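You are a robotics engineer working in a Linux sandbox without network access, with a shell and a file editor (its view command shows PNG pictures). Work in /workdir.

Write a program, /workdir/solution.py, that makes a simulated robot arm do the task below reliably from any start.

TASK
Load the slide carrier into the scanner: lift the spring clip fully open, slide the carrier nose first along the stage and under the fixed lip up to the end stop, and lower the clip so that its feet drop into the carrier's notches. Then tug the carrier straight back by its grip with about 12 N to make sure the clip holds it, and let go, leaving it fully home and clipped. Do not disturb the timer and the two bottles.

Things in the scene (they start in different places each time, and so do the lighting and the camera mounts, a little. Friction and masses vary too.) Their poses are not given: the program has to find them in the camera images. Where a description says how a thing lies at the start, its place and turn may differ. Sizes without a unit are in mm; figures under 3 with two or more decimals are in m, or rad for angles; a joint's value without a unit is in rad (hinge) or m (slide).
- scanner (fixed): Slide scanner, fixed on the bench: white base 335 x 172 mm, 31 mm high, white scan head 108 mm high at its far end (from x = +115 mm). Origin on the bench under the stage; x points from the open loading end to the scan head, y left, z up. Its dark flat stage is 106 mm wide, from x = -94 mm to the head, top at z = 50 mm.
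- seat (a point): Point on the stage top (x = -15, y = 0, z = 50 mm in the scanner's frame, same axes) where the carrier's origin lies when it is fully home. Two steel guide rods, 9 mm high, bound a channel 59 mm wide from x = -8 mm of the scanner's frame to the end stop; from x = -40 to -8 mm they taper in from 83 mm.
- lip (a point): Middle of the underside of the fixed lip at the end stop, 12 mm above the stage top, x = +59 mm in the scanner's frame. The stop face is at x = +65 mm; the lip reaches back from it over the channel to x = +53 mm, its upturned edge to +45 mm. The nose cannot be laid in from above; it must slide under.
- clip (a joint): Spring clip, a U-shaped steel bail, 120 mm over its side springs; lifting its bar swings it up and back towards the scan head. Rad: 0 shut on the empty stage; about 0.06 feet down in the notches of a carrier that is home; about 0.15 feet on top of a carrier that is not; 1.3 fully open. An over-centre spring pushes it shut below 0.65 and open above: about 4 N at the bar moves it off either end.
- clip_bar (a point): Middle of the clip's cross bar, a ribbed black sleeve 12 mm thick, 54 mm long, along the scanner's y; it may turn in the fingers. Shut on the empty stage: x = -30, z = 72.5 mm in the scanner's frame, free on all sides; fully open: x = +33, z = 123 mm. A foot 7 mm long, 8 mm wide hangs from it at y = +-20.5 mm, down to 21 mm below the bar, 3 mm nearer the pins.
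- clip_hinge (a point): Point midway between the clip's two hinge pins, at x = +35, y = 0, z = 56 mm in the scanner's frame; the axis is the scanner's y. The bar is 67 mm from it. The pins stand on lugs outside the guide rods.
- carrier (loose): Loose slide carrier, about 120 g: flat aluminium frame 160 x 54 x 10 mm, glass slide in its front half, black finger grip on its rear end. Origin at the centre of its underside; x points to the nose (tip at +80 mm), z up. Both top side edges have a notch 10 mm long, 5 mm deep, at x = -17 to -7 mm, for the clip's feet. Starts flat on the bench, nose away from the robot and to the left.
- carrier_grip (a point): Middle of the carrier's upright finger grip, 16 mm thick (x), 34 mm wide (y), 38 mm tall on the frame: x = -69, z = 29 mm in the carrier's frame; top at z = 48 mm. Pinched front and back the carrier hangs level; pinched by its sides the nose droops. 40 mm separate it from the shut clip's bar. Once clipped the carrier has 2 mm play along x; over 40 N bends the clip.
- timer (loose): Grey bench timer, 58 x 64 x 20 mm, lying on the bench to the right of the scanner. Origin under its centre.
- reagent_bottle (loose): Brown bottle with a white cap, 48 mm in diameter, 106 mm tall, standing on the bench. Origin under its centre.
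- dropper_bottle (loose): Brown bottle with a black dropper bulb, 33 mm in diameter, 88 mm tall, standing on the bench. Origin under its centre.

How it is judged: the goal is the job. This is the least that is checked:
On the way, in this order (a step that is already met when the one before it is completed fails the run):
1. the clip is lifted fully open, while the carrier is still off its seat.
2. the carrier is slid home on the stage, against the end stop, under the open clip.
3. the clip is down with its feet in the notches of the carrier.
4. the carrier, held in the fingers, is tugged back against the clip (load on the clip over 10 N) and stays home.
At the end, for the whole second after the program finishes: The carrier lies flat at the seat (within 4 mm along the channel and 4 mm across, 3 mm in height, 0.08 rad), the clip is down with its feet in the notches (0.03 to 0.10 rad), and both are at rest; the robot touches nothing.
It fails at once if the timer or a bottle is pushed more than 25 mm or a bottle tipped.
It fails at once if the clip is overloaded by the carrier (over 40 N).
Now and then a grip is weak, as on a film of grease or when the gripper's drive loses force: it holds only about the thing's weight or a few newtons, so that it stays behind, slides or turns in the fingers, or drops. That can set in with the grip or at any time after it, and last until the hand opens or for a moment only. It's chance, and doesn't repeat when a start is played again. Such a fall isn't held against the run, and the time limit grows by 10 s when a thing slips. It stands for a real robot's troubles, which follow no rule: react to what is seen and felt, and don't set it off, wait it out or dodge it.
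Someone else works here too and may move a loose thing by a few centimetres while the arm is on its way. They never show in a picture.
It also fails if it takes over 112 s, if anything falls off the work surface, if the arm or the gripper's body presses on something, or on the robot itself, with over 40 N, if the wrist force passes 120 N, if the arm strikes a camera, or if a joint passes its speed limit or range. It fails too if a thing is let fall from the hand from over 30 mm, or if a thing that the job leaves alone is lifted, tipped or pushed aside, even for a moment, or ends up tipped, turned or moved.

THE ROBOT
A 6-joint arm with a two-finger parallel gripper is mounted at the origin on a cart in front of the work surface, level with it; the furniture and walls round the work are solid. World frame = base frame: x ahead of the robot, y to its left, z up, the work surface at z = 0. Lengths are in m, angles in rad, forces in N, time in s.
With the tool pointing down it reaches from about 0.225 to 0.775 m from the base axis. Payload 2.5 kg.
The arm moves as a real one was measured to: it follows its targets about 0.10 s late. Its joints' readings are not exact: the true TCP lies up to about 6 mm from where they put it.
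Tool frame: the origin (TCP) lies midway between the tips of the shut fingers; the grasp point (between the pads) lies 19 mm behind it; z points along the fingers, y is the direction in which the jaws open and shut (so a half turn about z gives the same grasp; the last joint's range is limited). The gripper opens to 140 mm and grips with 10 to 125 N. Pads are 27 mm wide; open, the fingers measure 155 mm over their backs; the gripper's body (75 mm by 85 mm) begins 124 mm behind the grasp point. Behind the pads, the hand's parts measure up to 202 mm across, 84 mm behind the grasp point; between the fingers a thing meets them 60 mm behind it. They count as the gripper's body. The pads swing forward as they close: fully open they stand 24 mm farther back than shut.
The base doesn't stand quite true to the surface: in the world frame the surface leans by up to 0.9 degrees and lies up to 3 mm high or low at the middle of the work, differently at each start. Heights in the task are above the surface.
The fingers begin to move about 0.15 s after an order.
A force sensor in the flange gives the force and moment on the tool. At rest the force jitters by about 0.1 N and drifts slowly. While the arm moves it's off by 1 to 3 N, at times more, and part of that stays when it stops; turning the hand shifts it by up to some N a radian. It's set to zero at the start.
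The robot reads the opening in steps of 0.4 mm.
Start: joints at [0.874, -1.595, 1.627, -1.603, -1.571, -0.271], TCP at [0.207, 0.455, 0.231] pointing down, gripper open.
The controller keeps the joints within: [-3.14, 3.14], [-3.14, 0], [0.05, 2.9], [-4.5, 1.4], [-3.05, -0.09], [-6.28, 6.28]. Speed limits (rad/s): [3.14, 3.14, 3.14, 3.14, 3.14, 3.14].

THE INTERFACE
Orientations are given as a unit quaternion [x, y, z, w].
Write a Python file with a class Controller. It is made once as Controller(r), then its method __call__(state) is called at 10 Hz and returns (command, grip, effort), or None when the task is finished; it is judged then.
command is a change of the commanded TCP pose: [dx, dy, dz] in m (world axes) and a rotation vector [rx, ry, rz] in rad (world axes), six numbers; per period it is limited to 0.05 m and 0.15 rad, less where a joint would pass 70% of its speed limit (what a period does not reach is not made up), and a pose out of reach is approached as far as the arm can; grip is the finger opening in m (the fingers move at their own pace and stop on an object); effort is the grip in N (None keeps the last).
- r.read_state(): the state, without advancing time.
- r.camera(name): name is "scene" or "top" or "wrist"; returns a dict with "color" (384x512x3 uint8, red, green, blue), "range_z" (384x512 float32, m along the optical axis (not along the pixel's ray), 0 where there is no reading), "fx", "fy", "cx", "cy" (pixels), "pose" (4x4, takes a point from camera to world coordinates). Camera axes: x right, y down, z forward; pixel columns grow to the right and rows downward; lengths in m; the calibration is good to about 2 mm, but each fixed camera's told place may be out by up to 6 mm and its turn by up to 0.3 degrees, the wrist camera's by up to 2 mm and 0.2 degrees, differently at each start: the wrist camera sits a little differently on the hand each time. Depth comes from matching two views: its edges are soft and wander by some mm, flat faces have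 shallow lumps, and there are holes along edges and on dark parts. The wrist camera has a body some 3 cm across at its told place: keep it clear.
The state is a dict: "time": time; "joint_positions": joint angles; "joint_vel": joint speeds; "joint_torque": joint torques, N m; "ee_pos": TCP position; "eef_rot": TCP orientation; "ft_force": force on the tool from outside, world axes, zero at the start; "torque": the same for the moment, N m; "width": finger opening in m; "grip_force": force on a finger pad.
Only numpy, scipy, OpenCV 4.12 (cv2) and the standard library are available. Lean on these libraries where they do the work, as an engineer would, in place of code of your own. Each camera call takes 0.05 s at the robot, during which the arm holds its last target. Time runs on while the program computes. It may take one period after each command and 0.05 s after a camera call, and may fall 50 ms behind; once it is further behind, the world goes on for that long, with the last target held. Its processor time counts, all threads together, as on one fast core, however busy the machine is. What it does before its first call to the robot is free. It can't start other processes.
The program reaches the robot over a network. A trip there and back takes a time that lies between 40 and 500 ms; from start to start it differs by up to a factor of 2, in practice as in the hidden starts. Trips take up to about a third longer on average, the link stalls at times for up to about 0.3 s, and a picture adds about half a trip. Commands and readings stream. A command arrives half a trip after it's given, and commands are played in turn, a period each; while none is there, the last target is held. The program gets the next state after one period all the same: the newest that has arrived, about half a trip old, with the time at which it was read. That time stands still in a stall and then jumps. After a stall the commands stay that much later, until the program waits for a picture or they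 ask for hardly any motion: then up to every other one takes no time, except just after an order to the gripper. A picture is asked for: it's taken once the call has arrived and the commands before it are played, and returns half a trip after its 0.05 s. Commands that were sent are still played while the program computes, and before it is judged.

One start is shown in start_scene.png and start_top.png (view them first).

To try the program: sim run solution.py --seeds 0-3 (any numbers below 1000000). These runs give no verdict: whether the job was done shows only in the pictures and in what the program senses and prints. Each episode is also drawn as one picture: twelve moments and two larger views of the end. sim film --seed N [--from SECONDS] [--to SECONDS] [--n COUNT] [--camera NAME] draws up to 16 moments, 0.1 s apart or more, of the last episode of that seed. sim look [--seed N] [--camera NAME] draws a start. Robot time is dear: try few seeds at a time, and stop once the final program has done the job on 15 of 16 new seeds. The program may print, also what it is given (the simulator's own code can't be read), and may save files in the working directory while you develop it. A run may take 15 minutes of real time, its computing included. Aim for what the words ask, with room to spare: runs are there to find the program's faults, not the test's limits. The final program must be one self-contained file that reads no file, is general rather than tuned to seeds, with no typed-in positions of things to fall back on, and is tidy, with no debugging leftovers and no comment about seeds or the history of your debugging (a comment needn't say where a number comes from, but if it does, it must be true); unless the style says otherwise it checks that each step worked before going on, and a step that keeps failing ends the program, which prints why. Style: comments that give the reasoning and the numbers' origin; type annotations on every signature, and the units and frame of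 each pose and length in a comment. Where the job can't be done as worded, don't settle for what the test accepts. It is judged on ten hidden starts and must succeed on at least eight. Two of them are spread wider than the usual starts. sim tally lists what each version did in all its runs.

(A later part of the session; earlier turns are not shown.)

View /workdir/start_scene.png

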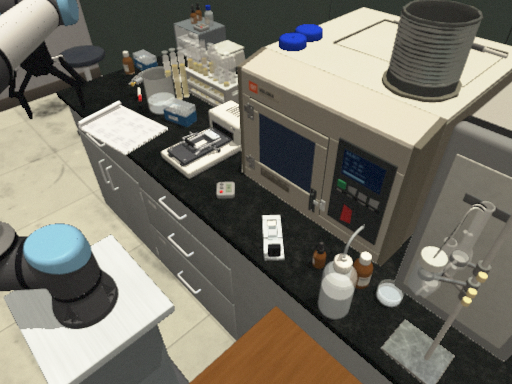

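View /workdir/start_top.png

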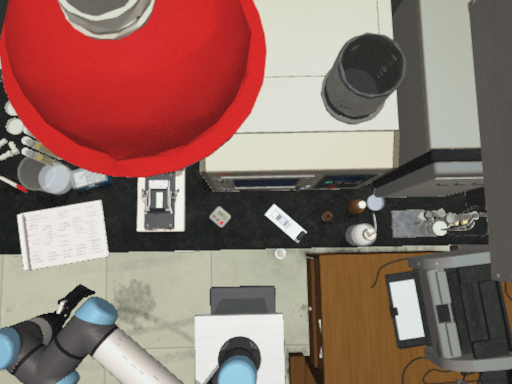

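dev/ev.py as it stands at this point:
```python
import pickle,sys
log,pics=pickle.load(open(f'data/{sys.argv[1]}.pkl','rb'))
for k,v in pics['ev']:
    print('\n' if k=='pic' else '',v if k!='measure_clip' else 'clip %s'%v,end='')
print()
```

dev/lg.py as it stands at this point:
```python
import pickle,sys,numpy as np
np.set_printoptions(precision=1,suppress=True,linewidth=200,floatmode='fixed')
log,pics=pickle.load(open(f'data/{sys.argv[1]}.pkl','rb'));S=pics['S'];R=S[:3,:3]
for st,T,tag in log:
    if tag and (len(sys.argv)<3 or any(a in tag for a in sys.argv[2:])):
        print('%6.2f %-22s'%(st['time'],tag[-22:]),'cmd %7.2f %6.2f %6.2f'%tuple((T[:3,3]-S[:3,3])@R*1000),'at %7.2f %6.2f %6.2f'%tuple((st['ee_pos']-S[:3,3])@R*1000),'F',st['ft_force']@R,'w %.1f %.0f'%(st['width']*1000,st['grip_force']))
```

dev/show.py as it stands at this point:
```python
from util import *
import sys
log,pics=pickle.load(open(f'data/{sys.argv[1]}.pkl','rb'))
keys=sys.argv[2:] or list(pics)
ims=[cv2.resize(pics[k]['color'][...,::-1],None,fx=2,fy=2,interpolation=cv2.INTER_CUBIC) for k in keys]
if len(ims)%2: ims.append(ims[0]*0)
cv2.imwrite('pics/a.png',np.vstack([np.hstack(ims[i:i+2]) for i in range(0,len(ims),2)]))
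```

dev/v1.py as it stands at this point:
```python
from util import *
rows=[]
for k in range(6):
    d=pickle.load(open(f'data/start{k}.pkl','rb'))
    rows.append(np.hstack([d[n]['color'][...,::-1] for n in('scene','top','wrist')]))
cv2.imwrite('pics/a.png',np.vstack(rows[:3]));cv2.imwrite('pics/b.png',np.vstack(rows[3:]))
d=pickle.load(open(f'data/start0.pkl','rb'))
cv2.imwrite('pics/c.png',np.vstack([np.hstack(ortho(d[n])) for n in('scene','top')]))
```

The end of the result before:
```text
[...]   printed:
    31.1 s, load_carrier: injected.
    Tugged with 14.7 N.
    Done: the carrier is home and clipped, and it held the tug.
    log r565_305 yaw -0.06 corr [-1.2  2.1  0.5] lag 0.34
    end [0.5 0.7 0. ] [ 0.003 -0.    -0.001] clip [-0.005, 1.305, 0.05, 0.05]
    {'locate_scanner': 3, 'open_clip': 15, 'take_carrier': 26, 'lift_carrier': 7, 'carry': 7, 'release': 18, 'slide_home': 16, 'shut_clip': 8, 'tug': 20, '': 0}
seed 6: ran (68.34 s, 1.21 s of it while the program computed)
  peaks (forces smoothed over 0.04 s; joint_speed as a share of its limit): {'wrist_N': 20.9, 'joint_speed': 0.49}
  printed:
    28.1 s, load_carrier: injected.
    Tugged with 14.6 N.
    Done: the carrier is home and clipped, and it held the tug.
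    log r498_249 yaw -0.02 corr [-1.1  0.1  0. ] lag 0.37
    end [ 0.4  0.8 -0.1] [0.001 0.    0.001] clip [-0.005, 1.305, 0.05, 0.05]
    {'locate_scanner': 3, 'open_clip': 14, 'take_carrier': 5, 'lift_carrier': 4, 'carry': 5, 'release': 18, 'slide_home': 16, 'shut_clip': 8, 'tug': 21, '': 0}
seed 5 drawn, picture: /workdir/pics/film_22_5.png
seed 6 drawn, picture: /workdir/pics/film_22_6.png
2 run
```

```bash
cd /workdir; python3 dev/ev.py r565_305 | sed -n 8,16p;  python3 dev/lg.py r565_305 take_carrier lift | awk '$1>31 && NR%3==0'; python3 dev/show.py r565_305 9 10; cp pics/a.png pics/b.png;  python3 dev/show.py r498_249 9 10; python3 -c "
import cv2,numpy as np;cv2.imwrite('pics/a.png',np.vstack([cv2.imread('pics/b.png'),cv2.imread('pics/a.png')]))"
```

View /workdir/pics/a.png

```text
 (6, 17.5, 'load_carrier.take_carrier.look.rest') 0.86 0.87 0.87
 (7, 20.8, 'load_carrier.lift_carrier.check_carrier.look.rest') 0.84 0.84 0.85
 (8, 24.1, 'load_carrier.carry.rest')
 (9, 34.1, 'load_carrier.take_carrier.look.rest') 0.94 0.97 0.96 0.96
 (10, 36.1, 'load_carrier.take_carrier.look.rest') 0.92 0.93 0.86
 (11, 39.5, 'load_carrier.lift_carrier.check_carrier.look.rest') 0.86 0.83 0.82 0.3 0.32
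 (12, 42.2, 'load_carrier.carry.carry.check_carrier.look.rest') 0.75 0.76 0.76 0.54 0.56
 (13, 43.7, 'load_carrier.slide_home.check_carrier.look.rest') 0.77 0.79 0.78 0.46 0.48
 (14, 49.3, 'load_carrier.slide_home.check_carrier.look.rest') 0.63 0.62 0.63 0.57 0.59
 31.84 e_carrier.go_over.rise cmd -149.50 -129.31  54.81 at -149.35 -129.46  43.55 F [-1.6 -1.8  0.2] w 32.1 0
 32.13 e_carrier.go_over.rise cmd -150.02 -128.78  97.72 at -149.47 -129.47  44.28 F [-1.7 -2.2 -0.3] w 32.1 0
 32.42 e_carrier.go_over.rise cmd -150.54 -128.24 140.62 at -149.70 -129.17  67.74 F [-1.8 -1.2 -0.9] w 45.0 0
 32.73 e_carrier.go_over.move cmd -150.52 -130.31 151.91 at -150.04 -128.53 115.17 F [-1.3 -1.6 -1.4] w 45.0 0
 33.03 e_carrier.go_over.move cmd -149.08 -150.19 152.18 at -150.40 -128.11 148.49 F [-1.8 -1.8  0.1] w 45.0 0
 33.29 take_carrier.look.rest cmd -148.52 -157.92 152.28 at -150.21 -134.36 151.95 F [-1.5 -1.2  0.3] w 45.0 0
 33.62 rier.take_carrier.move cmd -148.40 -157.11 149.07 at -148.70 -155.16 152.25 F [-1.5 -2.0  0.3] w 45.0 0
 34.80 rier.take_carrier.move cmd -147.16 -148.06 113.27 at -148.41 -157.70 151.68 F [-0.9 -1.7  0.6] w 45.0 0
 35.12 rier.take_carrier.move cmd -145.68 -137.27  70.54 at -147.33 -151.24 126.05 F [-1.3 -1.4  0.2] w 45.0 0
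 35.42 take_carrier.look.rest cmd -145.27 -134.29  58.73 at -146.01 -140.16  81.91 F [-0.5 -0.6  0.6] w 45.0 0
 35.72 rier.take_carrier.move cmd -145.25 -134.30  57.72 at -145.40 -134.58  59.72 F [-1.2 -0.7  0.2] w 45.0 0
 36.38 rier.take_carrier.move cmd -145.09 -134.43  45.67 at -145.25 -134.29  58.68 F [-1.0 -1.2  0.7] w 45.0 0
 36.64 rier.take_carrier.move cmd -144.85 -134.61  28.32 at -145.12 -134.34  53.67 F [-1.1 -0.9  0.6] w 45.0 0
 36.99 rier.take_carrier.move cmd -144.69 -134.74  16.27 at -144.93 -134.54  35.35 F [-0.9 -0.7  0.3] w 45.0 0
 37.19 ier.take_carrier.pinch cmd -144.67 -134.75  15.26 at -144.81 -134.66  24.41 F [-1.0 -1.2  0.8] w 45.0 0
 37.58 ier.take_carrier.pinch cmd -144.67 -134.75  15.26 at -144.70 -134.76  15.28 F [-0.5 -1.5  0.5] w 45.0 0
 37.88 ier.take_carrier.pinch cmd -144.67 -134.75  15.26 at -144.53 -134.72  15.38 F [-0.9 -1.1  2.0] w 14.7 35
 38.18 d_carrier.lift_carrier cmd -145.22 -134.59  29.49 at -144.53 -134.72  15.38 F [-0.7 -1.1  2.2] w 14.7 35
 38.48 d_carrier.lift_carrier cmd -152.33 -134.69  53.14 at -145.00 -134.72  20.79 F [-0.5 -1.4 -1.7] w 14.7 35
 38.77 heck_carrier.look.rest cmd -157.20 -134.87  60.12 at -147.86 -134.60  41.96 F [-0.6 -1.4 -1.2] w 14.7 35
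```

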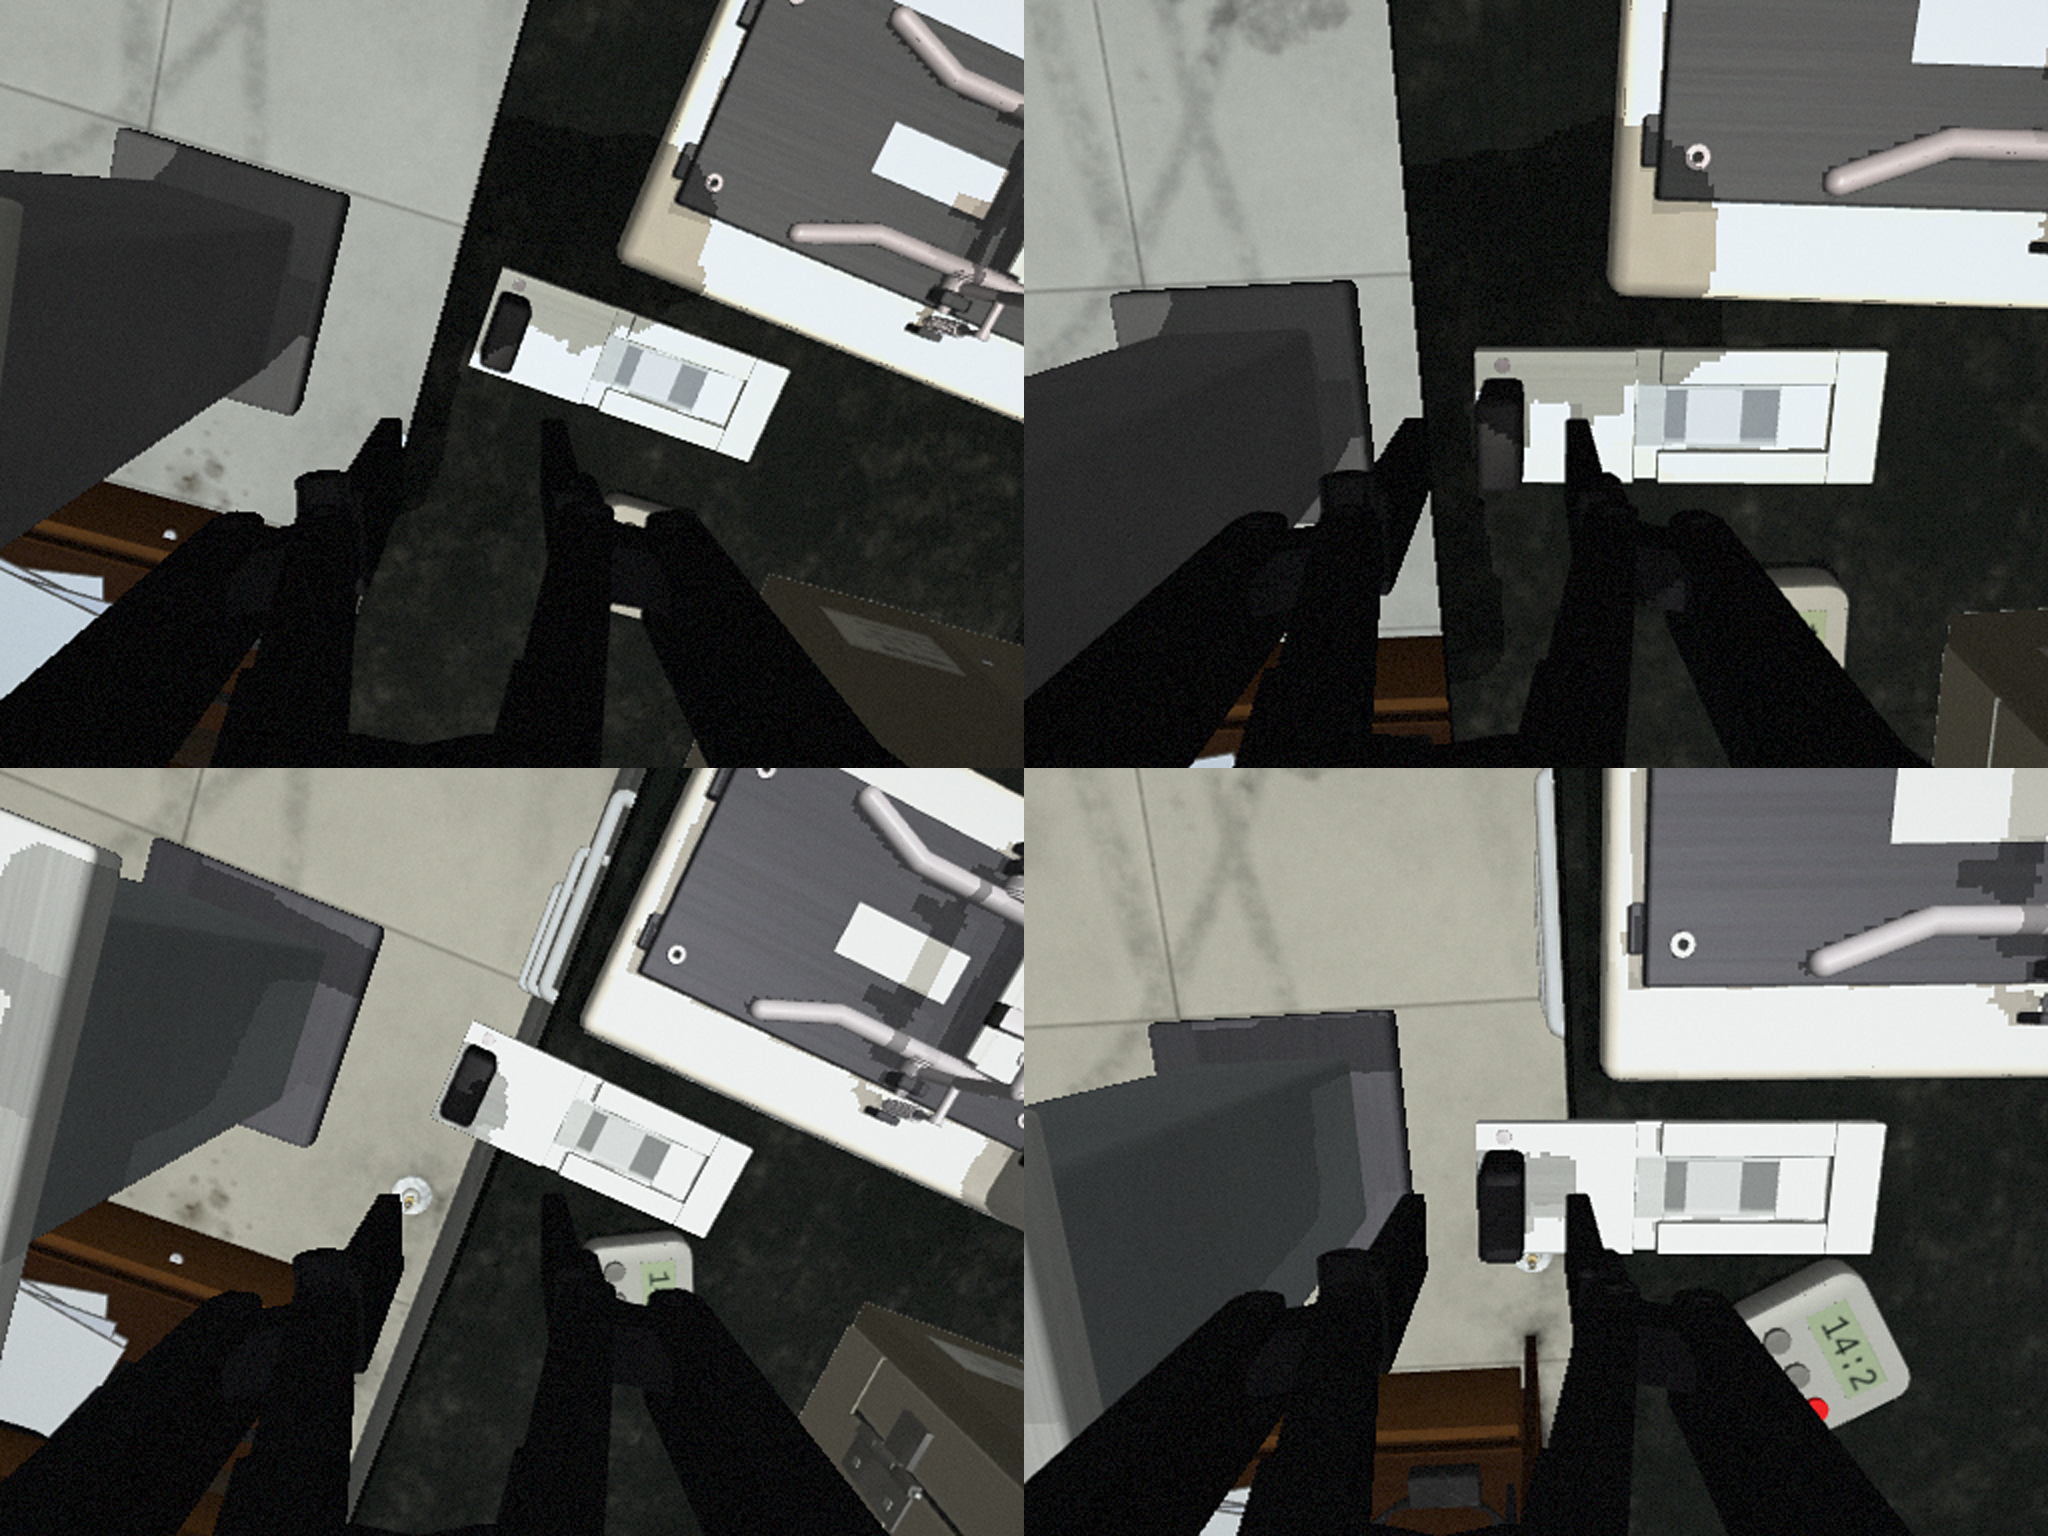

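```bash
cd /workdir; cat > dev/inj2.py <<'E'

_Logged=Controller
class Controller(_Logged):
    a=b=True
    def take_bar(s,angle,depth):
        yield from super().take_bar(angle,depth)
        if s.a: s.a=False; yield from s.arm.release(NARROW); yield from s.arm.rise(.15); yield from s.view_clip(CLIP_OPEN); raise Setback('injected miss')
    def take_carrier(s):
        if s.b: s.b=False; s.carrier=pose((0,.22,0))@s.carrier
        yield from super().take_carrier()
E
cat > dev/inj3.py <<'E'

_Logged=Controller
class Controller(_Logged):
    a=True
    def slide_home(s):
        yield from super().slide_home()
        if s.a: s.a=False; yield from s.arm.shift(-.008*s.scanner[:3,0],.02)
E
cat solution.py dev/tail.py dev/inj2.py > dev/runi.py; sim run dev/runi.py --seeds 3; cat solution.py dev/tail.py dev/inj3.py > dev/runi.py; sim run dev/runi.py --seeds 4
```

```text
seed 3: ran (67.24 s, 2.43 s of it while the program computed)
  peaks (forces smoothed over 0.04 s; joint_speed as a share of its limit): {'wrist_N': 17.08, 'joint_speed': 0.52}; upsets: ['carrier was moved 25 mm at 20.5 s']
  printed:
    9.6 s, open_clip: injected miss.
    24.1 s, load_carrier: the carrier wasn't where it was thought to be.
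    Tugged with 14.5 N.
    Done: the carrier is home and clipped, and it held the tug.
    log r581_312 yaw 0.05 corr [-0.6  0.4  0.1] lag 0.27
    end [ 1.  -0.3  0. ] [-0.001 -0.    -0.009] clip [-0.005, -0.0, 1.305, 0.055, 0.05]
    {'locate_scanner': 3, 'open_clip': 14, 'take_carrier': 3, 'lift_carrier': 5, 'carry': 4, 'slide_home': 11, 'release': 0, 'shut_clip': 8, 'tug': 18, '': 0}
seed 3 drawn, picture: /workdir/pics/film_23_3.png
1 run
seed 4: ran (78.61 s, 2.05 s of it while the program computed)
  peaks (forces smoothed over 0.04 s; joint_speed as a share of its limit): {'wrist_N': 39.78, 'joint_speed': 0.48}
  printed:
    The clip, at 0.13 rad, doesn't hold the carrier at its seat: loading it again.
    Tugged with 14.5 N.
    Done: the carrier is home and clipped, and it held the tug.
    log r528_246 yaw -0.13 corr [-0.8  1.7  0.4] lag 0.27
    end [ 0.6  1.  -0. ] [ 0.002 -0.002  0.003] clip [-0.005, 1.3, 0.13, 1.31, 0.055, 0.05]
    {'locate_scanner': 1, 'open_clip': 17, 'take_carrier': 4, 'lift_carrier': 5, 'carry': 5, 'slide_home': 19, 'release': 20, 'shut_clip': 40, 'tug': 21, '': 0}
seed 4 drawn, picture: /workdir/pics/film_24_4.png
1 run
```

```bash
cd /workdir; python3 dev/lg.py r528_246 shut_clip | awk 'NR%3==0' | sed -n 14,36p; cat solution.py | sed -n '/^# ----.* job/,$p'
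```

```text
 35.17 shut_clip              cmd   21.98  -0.83 111.44 at   32.06  -0.80 112.83 F [ 6.9  0.6 -1.6] w 10.6 21
 35.46 shut_clip              cmd   10.21  -0.83 107.92 at   25.40  -0.70 112.42 F [8.1 1.1 2.1] w 10.6 21
 35.75 shut_clip              cmd   -2.37  -0.83 101.22 at   14.69  -0.52 110.08 F [7.1 1.7 4.6] w 10.6 22
 36.07 shut_clip              cmd  -13.44  -0.83  91.81 at    1.17  -0.39 103.62 F [5.5 2.5 3.8] w 10.6 22
 36.38 shut_clip              cmd  -21.49  -0.83  81.44 at  -10.88  -0.29  94.26 F [4.5 3.0 3.6] w 10.6 22
 36.67 shut_clip              cmd  -26.19  -0.83  72.58 at  -19.64  -0.26  84.06 F [1.3 3.1 3.3] w 10.6 21
 36.98 shut_clip              cmd  -28.09  -0.83  67.71 at  -25.33  -0.25  74.36 F [1.7 3.5 1.8] w 10.6 21
 37.27 shut_clip.release      cmd  -28.22  -0.83  67.35 at  -26.76  -0.15  70.53 F [-7.0 -2.1 33.4] w 10.6 24
 37.58 shut_clip.release      cmd  -28.22  -0.83  67.35 at  -26.80  -0.12  70.27 F [-8.1 -3.1 38.6] w 10.6 24
 37.85 view_seat.go_over.rise cmd  -28.42  -0.88  77.61 at  -28.22  -0.81  67.46 F [ 1.7 -0.9  0.1] w 32.1 0
 38.17 view_seat.go_over.rise cmd  -29.05  -1.01 108.83 at  -28.32  -0.88  68.77 F [ 1.3 -0.8 -0.6] w 32.1 0
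 38.47 view_seat.go_over.move cmd  -32.28  -1.00 119.03 at  -28.70  -0.93  91.70 F [ 0.7 -0.0 -0.4] w 32.1 0
 38.77 view_seat.go_over.move cmd  -62.45  -0.42 118.43 at  -29.07  -0.99 117.29 F [ 1.0 -0.4 -0.6] w 32.1 0
 39.08 view_seat.go_over.move cmd  -84.00  -0.00 118.00 at  -45.06  -0.77 118.73 F [ 1.8 -1.5  0.2] w 32.1 0
 39.37 ip.view_seat.look.rest cmd  -84.00  -0.00 118.00 at  -75.73  -0.11 118.21 F [ 1.2 -0.5  0.5] w 32.1 0
 58.20 .take_bar.go_over.rise cmd  -82.92   1.26  87.95 at  -82.45   1.37  65.43 F [ 0.9 -0.6  0.1] w 32.1 0
 58.50 .take_bar.go_over.rise cmd  -83.76   1.08 129.80 at  -82.87   1.25  80.73 F [ 1.5 -1.2 -0.4] w 32.1 0
 58.80 .take_bar.go_over.rise cmd  -84.21   0.98 152.34 at  -83.46   1.17 120.95 F [ 0.6 -0.4  0.2] w 32.1 0
 59.10 .take_bar.go_over.move cmd  -58.83   0.59 152.84 at  -83.99   1.08 150.12 F [ 1.5 -0.3 -0.1] w 32.1 0
 59.40 .take_bar.go_over.move cmd   -8.08  -0.20 153.85 at  -66.87   0.82 152.84 F [-0.8 -0.2 -0.5] w 32.1 0
 59.70 .take_bar.go_over.move cmd   29.98  -0.79 154.61 at  -19.19   0.07 153.77 F [1.6 0.6 0.1] w 32.1 0
 60.00 hut_clip.take_bar.move cmd   33.27  -0.84 150.31 at   23.92  -0.73 154.43 F [ 1.3 -1.0  0.2] w 32.1 0
 60.29 hut_clip.take_bar.move cmd   33.28  -0.84 133.69 at   33.32  -0.85 152.42 F [ 0.9 -0.2  0.5] w 32.1 0
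# --------------------------------------------------------------------------------------------- job

class Controller:
    """The job, step by step. Each step checks its result and is tried again if that is bad."""

    def __init__(self, r: Any) -> None:
        self.robot = r
        self.arm = Arm(r)
        self.start = self.arm.target  # the hand's pose in which the arm hides nothing from the fixed cameras
        self.scanner = np.eye(4)  # its pose as measured from above the shut bar
        self.carrier = np.eye(4)  # its last known pose
        self.clip = 0.0  # rad, its last known angle
        self.clip_frame = np.eye(4)  # the scanner's pose as it seems from above the bar at that angle
        self.steps = self.run()

    def __call__(self, state: dict[str, Any]) -> Optional[Order]:
        self.arm.state = state
        return next(self.steps, None)

    def run(self) -> Steps:
        """The whole job."""
        try:
            self.survey()
            yield from self.attempt(self.locate_scanner)
            for _ in range(ATTEMPTS):
                yield from self.attempt(self.open_clip)
                yield from self.attempt(self.load_carrier)
                yield from self.attempt(self.shut_clip)
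                if self.latched() and (yield from self.attempt(self.tug)):
                    print("Done: the carrier is home and clipped, and it held the tug.")
                    return
                print(f"The clip, at {self.clip:.2f} rad, doesn't hold the carrier at its seat: loading it again.")
            raise Failure("the clip never held the carrier")
        except Failure as failure:
            print(f"Stopped: {failure}.")

    def attempt(self, step: Callable[[], Steps]) -> Steps:
        """Run a step until it works and return its result. After a setback the hand lets go, so that it grips afresh."""
        for _ in range(ATTEMPTS):
            try:
                return (yield from step())
            except Setback as setback:
                print(f"{self.arm.state['time']:.1f} s, {step.__name__}: {setback}.")
                yield from self.arm.release(NARROW)
        raise Failure(f"{step.__name__} didn't work in {ATTEMPTS} attempts")

    # Finding things

    def survey(self) -> None:
        """Place the scanner and the carrier to about 10 mm with the fixed cameras."""
        self.arm.calibrate()
        top, scene = Picture(self.robot.camera("top")), Picture(self.robot.camera("scene"))
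        # The scanner's loading end faces the robot.
        scanner = match_scanner(np.vstack([top.points, scene.points]), Grid(REACH_BOX, 0.008), np.arange(-0.7, 0.71, 0.07))
        if scanner is None:
            raise Failure("the scanner isn't in the pictures")
        self.scanner = scanner
        self.spot_carrier(top, np.arange(-0.2, 1.8, 0.1))  # its nose points away and to the left

    def spot_carrier(self, top: Picture, yaws: Array) -> None:
        """Place the carrier, which has one of some yaws (rad, world), in a picture from the top camera."""
        carrier = match_carrier(top, self.scanner, Grid(REACH_BOX, 0.005), yaws)
        if carrier is None:
            raise Failure("the carrier isn't to be seen on the bench")
        self.carrier = carrier

    def locate_scanner(self) -> Steps:
        """Measure the scanner from above the shut bar, the fingers a little to the right to bare the stage."""
        self.arm.opening = NARROW
        yield from self.arm.move(hand_at(self.scanner, (BAR_SHUT[0], -0.020, 0.130)))
        picture = yield from self.arm.look()
        scanner = find_scanner(picture, self.scanner)
        if scanner is None:
            raise Setback("the stage isn't where the fixed cameras put it")
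        self.scanner = scanner
        self.read_clip(picture)

    def read_clip(self, picture: Picture) -> None:
        """Measure the clip's angle in a picture."""
        self.clip_frame = track_scanner(picture, self.scanner)
        angle = measure_clip(picture, self.clip_frame)
        if angle is None:
            raise Setback("the clip's bar can't be seen")
        self.clip = angle

    def latched(self) -> bool:
        """Whether the clip was last seen with its feet in the notches."""
        return CLIP_LATCHED[0] < self.clip < CLIP_LATCHED[1]

    def go_over(self, target: Array) -> Steps:
        """Rise clear of the clip and the bottles and go to a pose of the hand that is as high."""
        yield from self.arm.rise(min(CLEAR_Z, target[2, 3]))
        yield from self.arm.move(target)

    # The clip

    def view_clip(self, angle: float) -> Steps:
        """Look down on the clip from 30 mm over where its bar is at an angle (rad), or from the height of travel."""
        point = bar_at(angle)
        yield from self.go_over(hand_at(self.scanner, (point[0], 0, max(point[2] + 0.030, CLEAR_Z))))
        self.read_clip((yield from self.arm.look()))

    def take_bar(self, angle: float, depth: float) -> Steps:
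        """Pinch the bar, which is at an angle (rad), between its feet, the fingertips a depth (m) below its middle."""
        arm = self.arm
        arm.opening = NARROW
        over = hand_at(self.clip_frame, bar_at(angle) + (0, 0, 0.030))
        if np.linalg.norm(arm.target[:2, 3] - over[:2, 3]) > 0.04:
            yield from self.go_over(pose((0, 0, max(0, CLEAR_Z - over[2, 3]))) @ over)
        if not is_near(arm.target, over, 0.005, 0.02):
            yield from arm.move(over)
        yield from arm.move(hand_at(self.clip_frame, bar_at(angle) - (0, 0, depth)), 0.07)
        load = yield from arm.pinch(2 * BAR_RADIUS, BAR_EFFORT, "bar")
        # The bar draws the hand towards its true place; moving the arc there keeps the load off the hinge.
        self.clip_frame = self.clip_frame @ pose((np.clip(load @ self.scanner[:3, 0] / STIFFNESS, -0.002, 0.002), 0, 0))

    def open_clip(self) -> Steps:
        """Swing the clip fully open."""
        arm = self.arm
        if self.clip < CLIP_OPEN - 0.1:
            start = max(self.clip, 0.0)
            # The fingertips stay 6 mm above the stage, or above a carrier that lies under the clip.
            floor = STAGE.height + FRAME.height * (start > CLIP_LATCHED[0])
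            depth = min(0.016, bar_at(start)[2] - floor - 0.006)
            yield from self.take_bar(start, depth)
            for angle in start + (CLIP_OPEN - start) * ease(2.4):
                # The bar turns with the clip, so it rolls down the pad that pushes it by its radius per
                # rad. The hand rises as much until the spring takes over, or it would jam the bar
                # against the hinge. Once the bar can be pushed, the pinch eases to a loose fork, which
                # lets it roll and still keeps the spring from slamming it open.
                if angle > 0.35:
                    arm.opening = 2 * BAR_RADIUS + 0.003
                rolled = BAR_RADIUS * min(angle - start, 0.75)
                yield from arm.follow([hand_at(self.clip_frame, bar_at(angle) + (0, 0, rolled - depth))])
            yield from arm.hold(1)
            yield from arm.release(NARROW)
        yield from self.view_clip(CLIP_OPEN)
        if self.clip < CLIP_OPEN - 0.1:
            raise Setback(f"the clip is at {self.clip:.2f} rad, not open")

    def shut_clip(self) -> Steps:
        """Lower the clip onto the carrier and look whether its feet went into the notches."""
        arm = self.arm
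        if self.clip > 0.3:
            depth = 0.011  # m: the fingertips end 6 mm above the carrier
            start = CLIP_OPEN if self.clip > CLIP_OPEN - 0.1 else self.clip
            yield from self.take_bar(start, depth)
            # Stop just short of the notches' floor and let the spring do the rest.
            yield from arm.follow([hand_at(self.clip_frame, bar_at(angle) - (0, 0, depth))
                                   for angle in start + (0.08 - start) * ease(2.4)])
            yield from arm.hold(1)
            yield from arm.release(NARROW)
        yield from self.view_seat()
        if self.clip > 0.3:
            raise Setback(f"the clip is at {self.clip:.2f} rad, not down")

    def view_seat(self) -> Steps:
        """Measure the clip and the carrier from 20 mm over the seated carrier's grip; returns whether that is seated."""
        yield from self.go_over(hand_at(self.scanner, SEAT + (PINCH[0], 0, GRIP_TOP + 0.020)))
        picture = yield from self.arm.look()
        self.read_clip(picture)
        seat = self.clip_frame @ pose(SEAT)
        carrier = track_carrier(picture, self.clip_frame, seat)
        if carrier is None:
            raise Setback("the carrier can't be seen on the stage")
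        self.carrier = carrier
        return is_near(seat, carrier, 0.0035, 0.06)

    # The carrier

    def in_channel(self) -> bool:
        """Whether the carrier was last seen flat on the stage, in line between the guide rods."""
        return is_near(self.scanner @ pose((LANDING + SEAT) / 2), self.carrier, (0.025, 0.006, 0.004), 0.07)

    def load_carrier(self) -> Steps:
        """Bring the carrier from wherever it lies to the end stop and let go of it."""
        yield from self.take_carrier()
        if not self.in_channel():
            place = self.carrier
            yield from self.lift_carrier()
            yield from self.carry(place)
        yield from self.slide_home()
        yield from self.arm.release(NARROW)

    @staticmethod
    def check_takeable(carrier: Array) -> None:
        """End the job if a carrier at this pose would swing the hand or its camera into the bench or the furniture."""
        if carrier[2, 2] < np.cos(0.6) or not -1.2 < yaw_of(carrier) < 2.2:
            raise Failure("the carrier leans or is turned too far for the hand to take it safely")

    def take_carrier(self) -> Steps:
        """Find the carrier and pinch its grip front and back, so that it hangs level."""
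        arm = self.arm
        arm.opening = WIDE
        self.check_takeable(self.carrier)
        grip = apply(self.carrier, PINCH)
        # The hand leaves the scanner by its loading end, since furniture stands beside its far part.
        exit_pose = hand_at(self.scanner, (BASE_BOX[0] - 0.030, 0, CLEAR_Z))
        if arm.target[0, 3] > exit_pose[0, 3] + 0.03 and np.linalg.norm(arm.target[:2, 3] - grip[:2]) > 0.15:
            yield from self.go_over(exit_pose)
        yield from self.go_over(hand_at(pose((*grip[:2], 0), (0, 0, yaw_of(self.carrier))), (0, 0, CLEAR_Z)))
        picture = yield from arm.look()
        carrier = find_carrier(picture, self.scanner, self.carrier, 0.6)
        if carrier is None:
            yield from arm.move(self.start)
            yield from arm.hold(3)
            self.spot_carrier(Picture(self.robot.camera("top")), np.arange(-np.pi, np.pi, 0.1))
            raise Setback("the carrier wasn't where it was thought to be")
        # Someone may move it while the hand comes down, so look again from just over the grip until it stays put.
        for _ in range(ATTEMPTS):
            if carrier is None:
                raise Setback("the carrier can't be seen from close by")
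            self.check_takeable(carrier)
            self.carrier = carrier
            yield from arm.move(hand_at(carrier, (PINCH[0], 0, GRIP_TOP + 0.012)), 0.2)
            carrier = track_carrier((yield from arm.look()), self.scanner, carrier)
            if carrier is not None and is_near(self.carrier, carrier, 0.005, 0.05):
                self.carrier = carrier
                yield from arm.move(hand_at(carrier, PINCH), 0.07)
                yield from arm.pinch(GRIP_THICKNESS, CARRIER_EFFORT, "carrier's grip")
                return
        raise Setback("the carrier doesn't stay put")

    def check_carrier(self, expected: Array) -> Steps:
        """Measure the carrier, which should be in the hand at a pose.

        Returns whether it has kept its place in the fingers, and the scanner's pose as it seems from here.
        """
        picture = yield from self.arm.look()
        carrier = track_carrier(picture, self.scanner, expected)
        self.carrier = expected if carrier is None else carrier
        if self.arm.state["width"] < GRIP_THICKNESS / 2:
            raise Setback("the carrier slipped out of the fingers")
        return carrier is not None and is_near(expected, carrier, 0.003, 0.04), track_scanner(picture, self.scanner)

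    def set_down(self, place: Array) -> Steps:
        """Lower the carrier until its grip end is where it would be at a pose, so that it can be gripped afresh."""
        foot = PINCH * (1, 1, 0)  # m, carrier frame: the underside below the grip
        path = line(self.arm.target, pose(apply(place, foot) - apply(self.carrier, foot)) @ self.arm.target, 0.04)
        zero = self.arm.force()
        self.carrier = place
        yield from self.arm.follow(path, lambda: (self.arm.force() - zero)[2] > 8)
        raise Setback("the carrier couldn't be carried safely and was set down")

    def lift_carrier(self) -> Steps:
        """Lift the carrier, off the bench by over twice the timer's height, and draw it back from what is ahead of it."""
        place = self.carrier
        offset = np.array([-0.012, 0, np.clip(STAGE.height + 0.022 - place[2, 3], 0.020, 0.045)])  # m, world axes
        # It is drawn back late, once it is above a timer that may lie close beside it.
        yield from self.arm.follow([pose(offset * (share ** 3, 0, share)) @ self.arm.target for share in ease(0.7)])
        kept, _ = yield from self.check_carrier(pose(offset) @ place)
        if not (kept and self.arm.holds(GRIP_THICKNESS)):
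            yield from self.set_down(place)

    def way_to_landing(self) -> list[Array]:
        """The carrier's poses, one a period, from where it is held to 20 mm over its landing, 11 mm above the rods."""
        # The way is planned for the nose, which passes closest to the furniture and to the open clip.
        nose = self.carrier @ pose(NOSE)
        over = self.scanner @ pose(LANDING + NOSE + (0, 0, 0.020))
        behind = over @ pose((-0.025, 0, 0))  # the nose at x = 0.013, where it can swing past the clip's arms at 0.03
        # Until it is beside the scanner, 45 mm off its right side, the carrier keeps its heading, and its
        # nose goes no further ahead than where it was lifted: only that much of the bench is known to be free.
        beside = apply(behind, np.array([-0.008, max(BASE_BOX[2] - 0.045, relative(behind, nose)[1, 3]), 0]))  # m, world
        beside[0] = min(beside[0], nose[0, 3])
        stops = [nose, pose(beside, (0, 0, yaw_of(nose))), behind, over]
        if is_near(over, nose, (0.04, 0.010, 0.02), 0.15):  # it was lifted off the stage, between the clip's arms
            stops = [nose, over]
        return [step @ pose(-NOSE) for start, end in zip(stops, stops[1:]) for step in line(start, end, 0.25)]

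    def carry(self, place: Array) -> Steps:
        """Carry the carrier, lifted from a pose, to its landing and lower it to just above the stage."""
        arm = self.arm
        hand = relative(self.carrier, arm.target)  # the hand's pose in the carrier's frame
        path = [step @ hand for step in self.way_to_landing()]
        try:
            arrived = yield from arm.follow(path, lambda: arm.state["width"] < GRIP_THICKNESS / 2)
        except Setback:  # the way is blocked: don't let go in mid-air, take it back to where it lay
            reached = int(np.argmin([np.linalg.norm(step[:3, 3] - arm.target[:3, 3]) for step in path]))
            yield from arm.follow(path[reached::-1], limit=np.inf)
            return (yield from self.set_down(place))
        if not arrived:
            # It fell a moment before that was felt: 30 mm back along the way, which runs to the left.
            self.carrier = pose((0, -0.030, 0)) @ arm.reading() @ np.linalg.inv(hand)
            raise Setback("the carrier dropped on the way")
        kept, scanner = yield from self.check_carrier(arm.target @ np.linalg.inv(hand))
        if not kept:
            yield from self.set_down(scanner @ pose(LANDING))
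        low = scanner @ pose(LANDING + (0, 0, 0.0015))
        yield from arm.move(low @ relative(self.carrier, arm.target), 0.04)
        self.carrier = low

    def slide_home(self) -> Steps:
        """Slide the held carrier along the stage and under the lip until the end stop is felt."""
        arm = self.arm
        kept, scanner = yield from self.check_carrier(self.carrier)
        if not (kept and self.in_channel()):
            raise Setback("the carrier isn't held in line on the stage")
        hand = relative(self.carrier, arm.target)  # the hand's pose in the carrier's frame
        start = relative(scanner, self.carrier)[0, 3]  # m, the scanner's x
        # From the landing, the hand goes a third of the way to where the scanner was first measured,
        # so a third of the scanner's seeming shift between the two is added.
        ahead = pose((self.scanner[:3, 3] - scanner[:3, 3]) / 3) @ scanner
        on_stage = STAGE.height - 0.0003  # m: a few N on the stage keep the nose under the lip
        yield from arm.move(scanner @ pose((start, 0, on_stage)) @ hand, 0.02)
        yield from arm.move(ahead @ pose((max(start, SEAT[0] - 0.002), 0, on_stage)) @ hand, 0.018)
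        yield from self.push_home(arm.force(), 7.0, 0.008)
        _, scanner = yield from self.check_carrier(arm.reading() @ np.linalg.inv(hand))
        if not is_near(scanner @ pose(SEAT), self.carrier, (0.0025, 0.0035, 0.002), 0.06):
            raise Setback("the carrier stopped short of its seat")

    def push_home(self, zero: Array, push: float, most: float) -> Steps:
        """Creep forward by at most a length (m) until the force differs by a push (N) from its zero (N, world axes)."""
        forward = self.scanner[:3, 0]
        # At 1.5 mm/s the force overshoots by under 15 N in a second's delay.
        yield from self.arm.creep(most * forward, 0.0015, lambda: (zero - self.arm.force()) @ forward > push)

    def tug(self) -> Steps:
        """Tug the carrier back against the clip, push it home and let go; returns whether it is then seated and clipped."""
        arm = self.arm
        if not is_near(arm.target, hand_at(self.carrier, (PINCH[0], 0, GRIP_TOP + 0.020)), 0.01, 0.1):
            if not ((yield from self.view_seat()) and self.latched()):
                return False
        # Aim at the middle of the carrier's 2 mm of play, so that closing loads neither the stop nor the clip.
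        grasp = hand_at(self.carrier, PINCH - (0.0005, 0, 0))
        yield from arm.move(grasp, 0.07)
        yield from arm.rest()
        zero, forward = arm.force(), self.scanner[:3, 0]
        yield from arm.pinch(GRIP_THICKNESS, CARRIER_EFFORT, "carrier's grip")

        def pull() -> float:
            """The force (N) with which the carrier holds the hand back."""
            return float((arm.force() - zero) @ forward)

        def room() -> float:
            """How much further (m) the hand may go back: the play, the arm's slack and its give at under 30 N."""
            return 0.006 + float((arm.target[:3, 3] - grasp[:3, 3]) @ forward)

        # Creep through the play, stop early because of the delay, and make up the rest in steps, each felt at rest.
        yield from arm.creep(-0.004 * forward, 0.0013, lambda: pull() > 5 or not arm.holds(GRIP_THICKNESS))
        for _ in range(6):
            yield from arm.rest()
            if pull() > TUG or room() < 0.0001 or not arm.holds(GRIP_THICKNESS):
                break
            yield from arm.shift(-min((TUG + 1.0 - pull()) / STIFFNESS, room()) * forward)
        tugged, firm = pull(), arm.holds(GRIP_THICKNESS)
        yield from arm.move(grasp, 0.01)
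        yield from arm.rest()
        yield from self.push_home(zero, 10.0, 0.004)  # about twice what sliding it forward under the clip takes
        yield from arm.hold(2)
        yield from arm.release(NARROW)
        if not ((yield from self.view_seat()) and self.latched()):
            return False
        if tugged < TUG or not firm:
            raise Setback(f"the grip gave way in the tug, at {tugged:.1f} N")
        print(f"Tugged with {tugged:.1f} N.")
        return True
```

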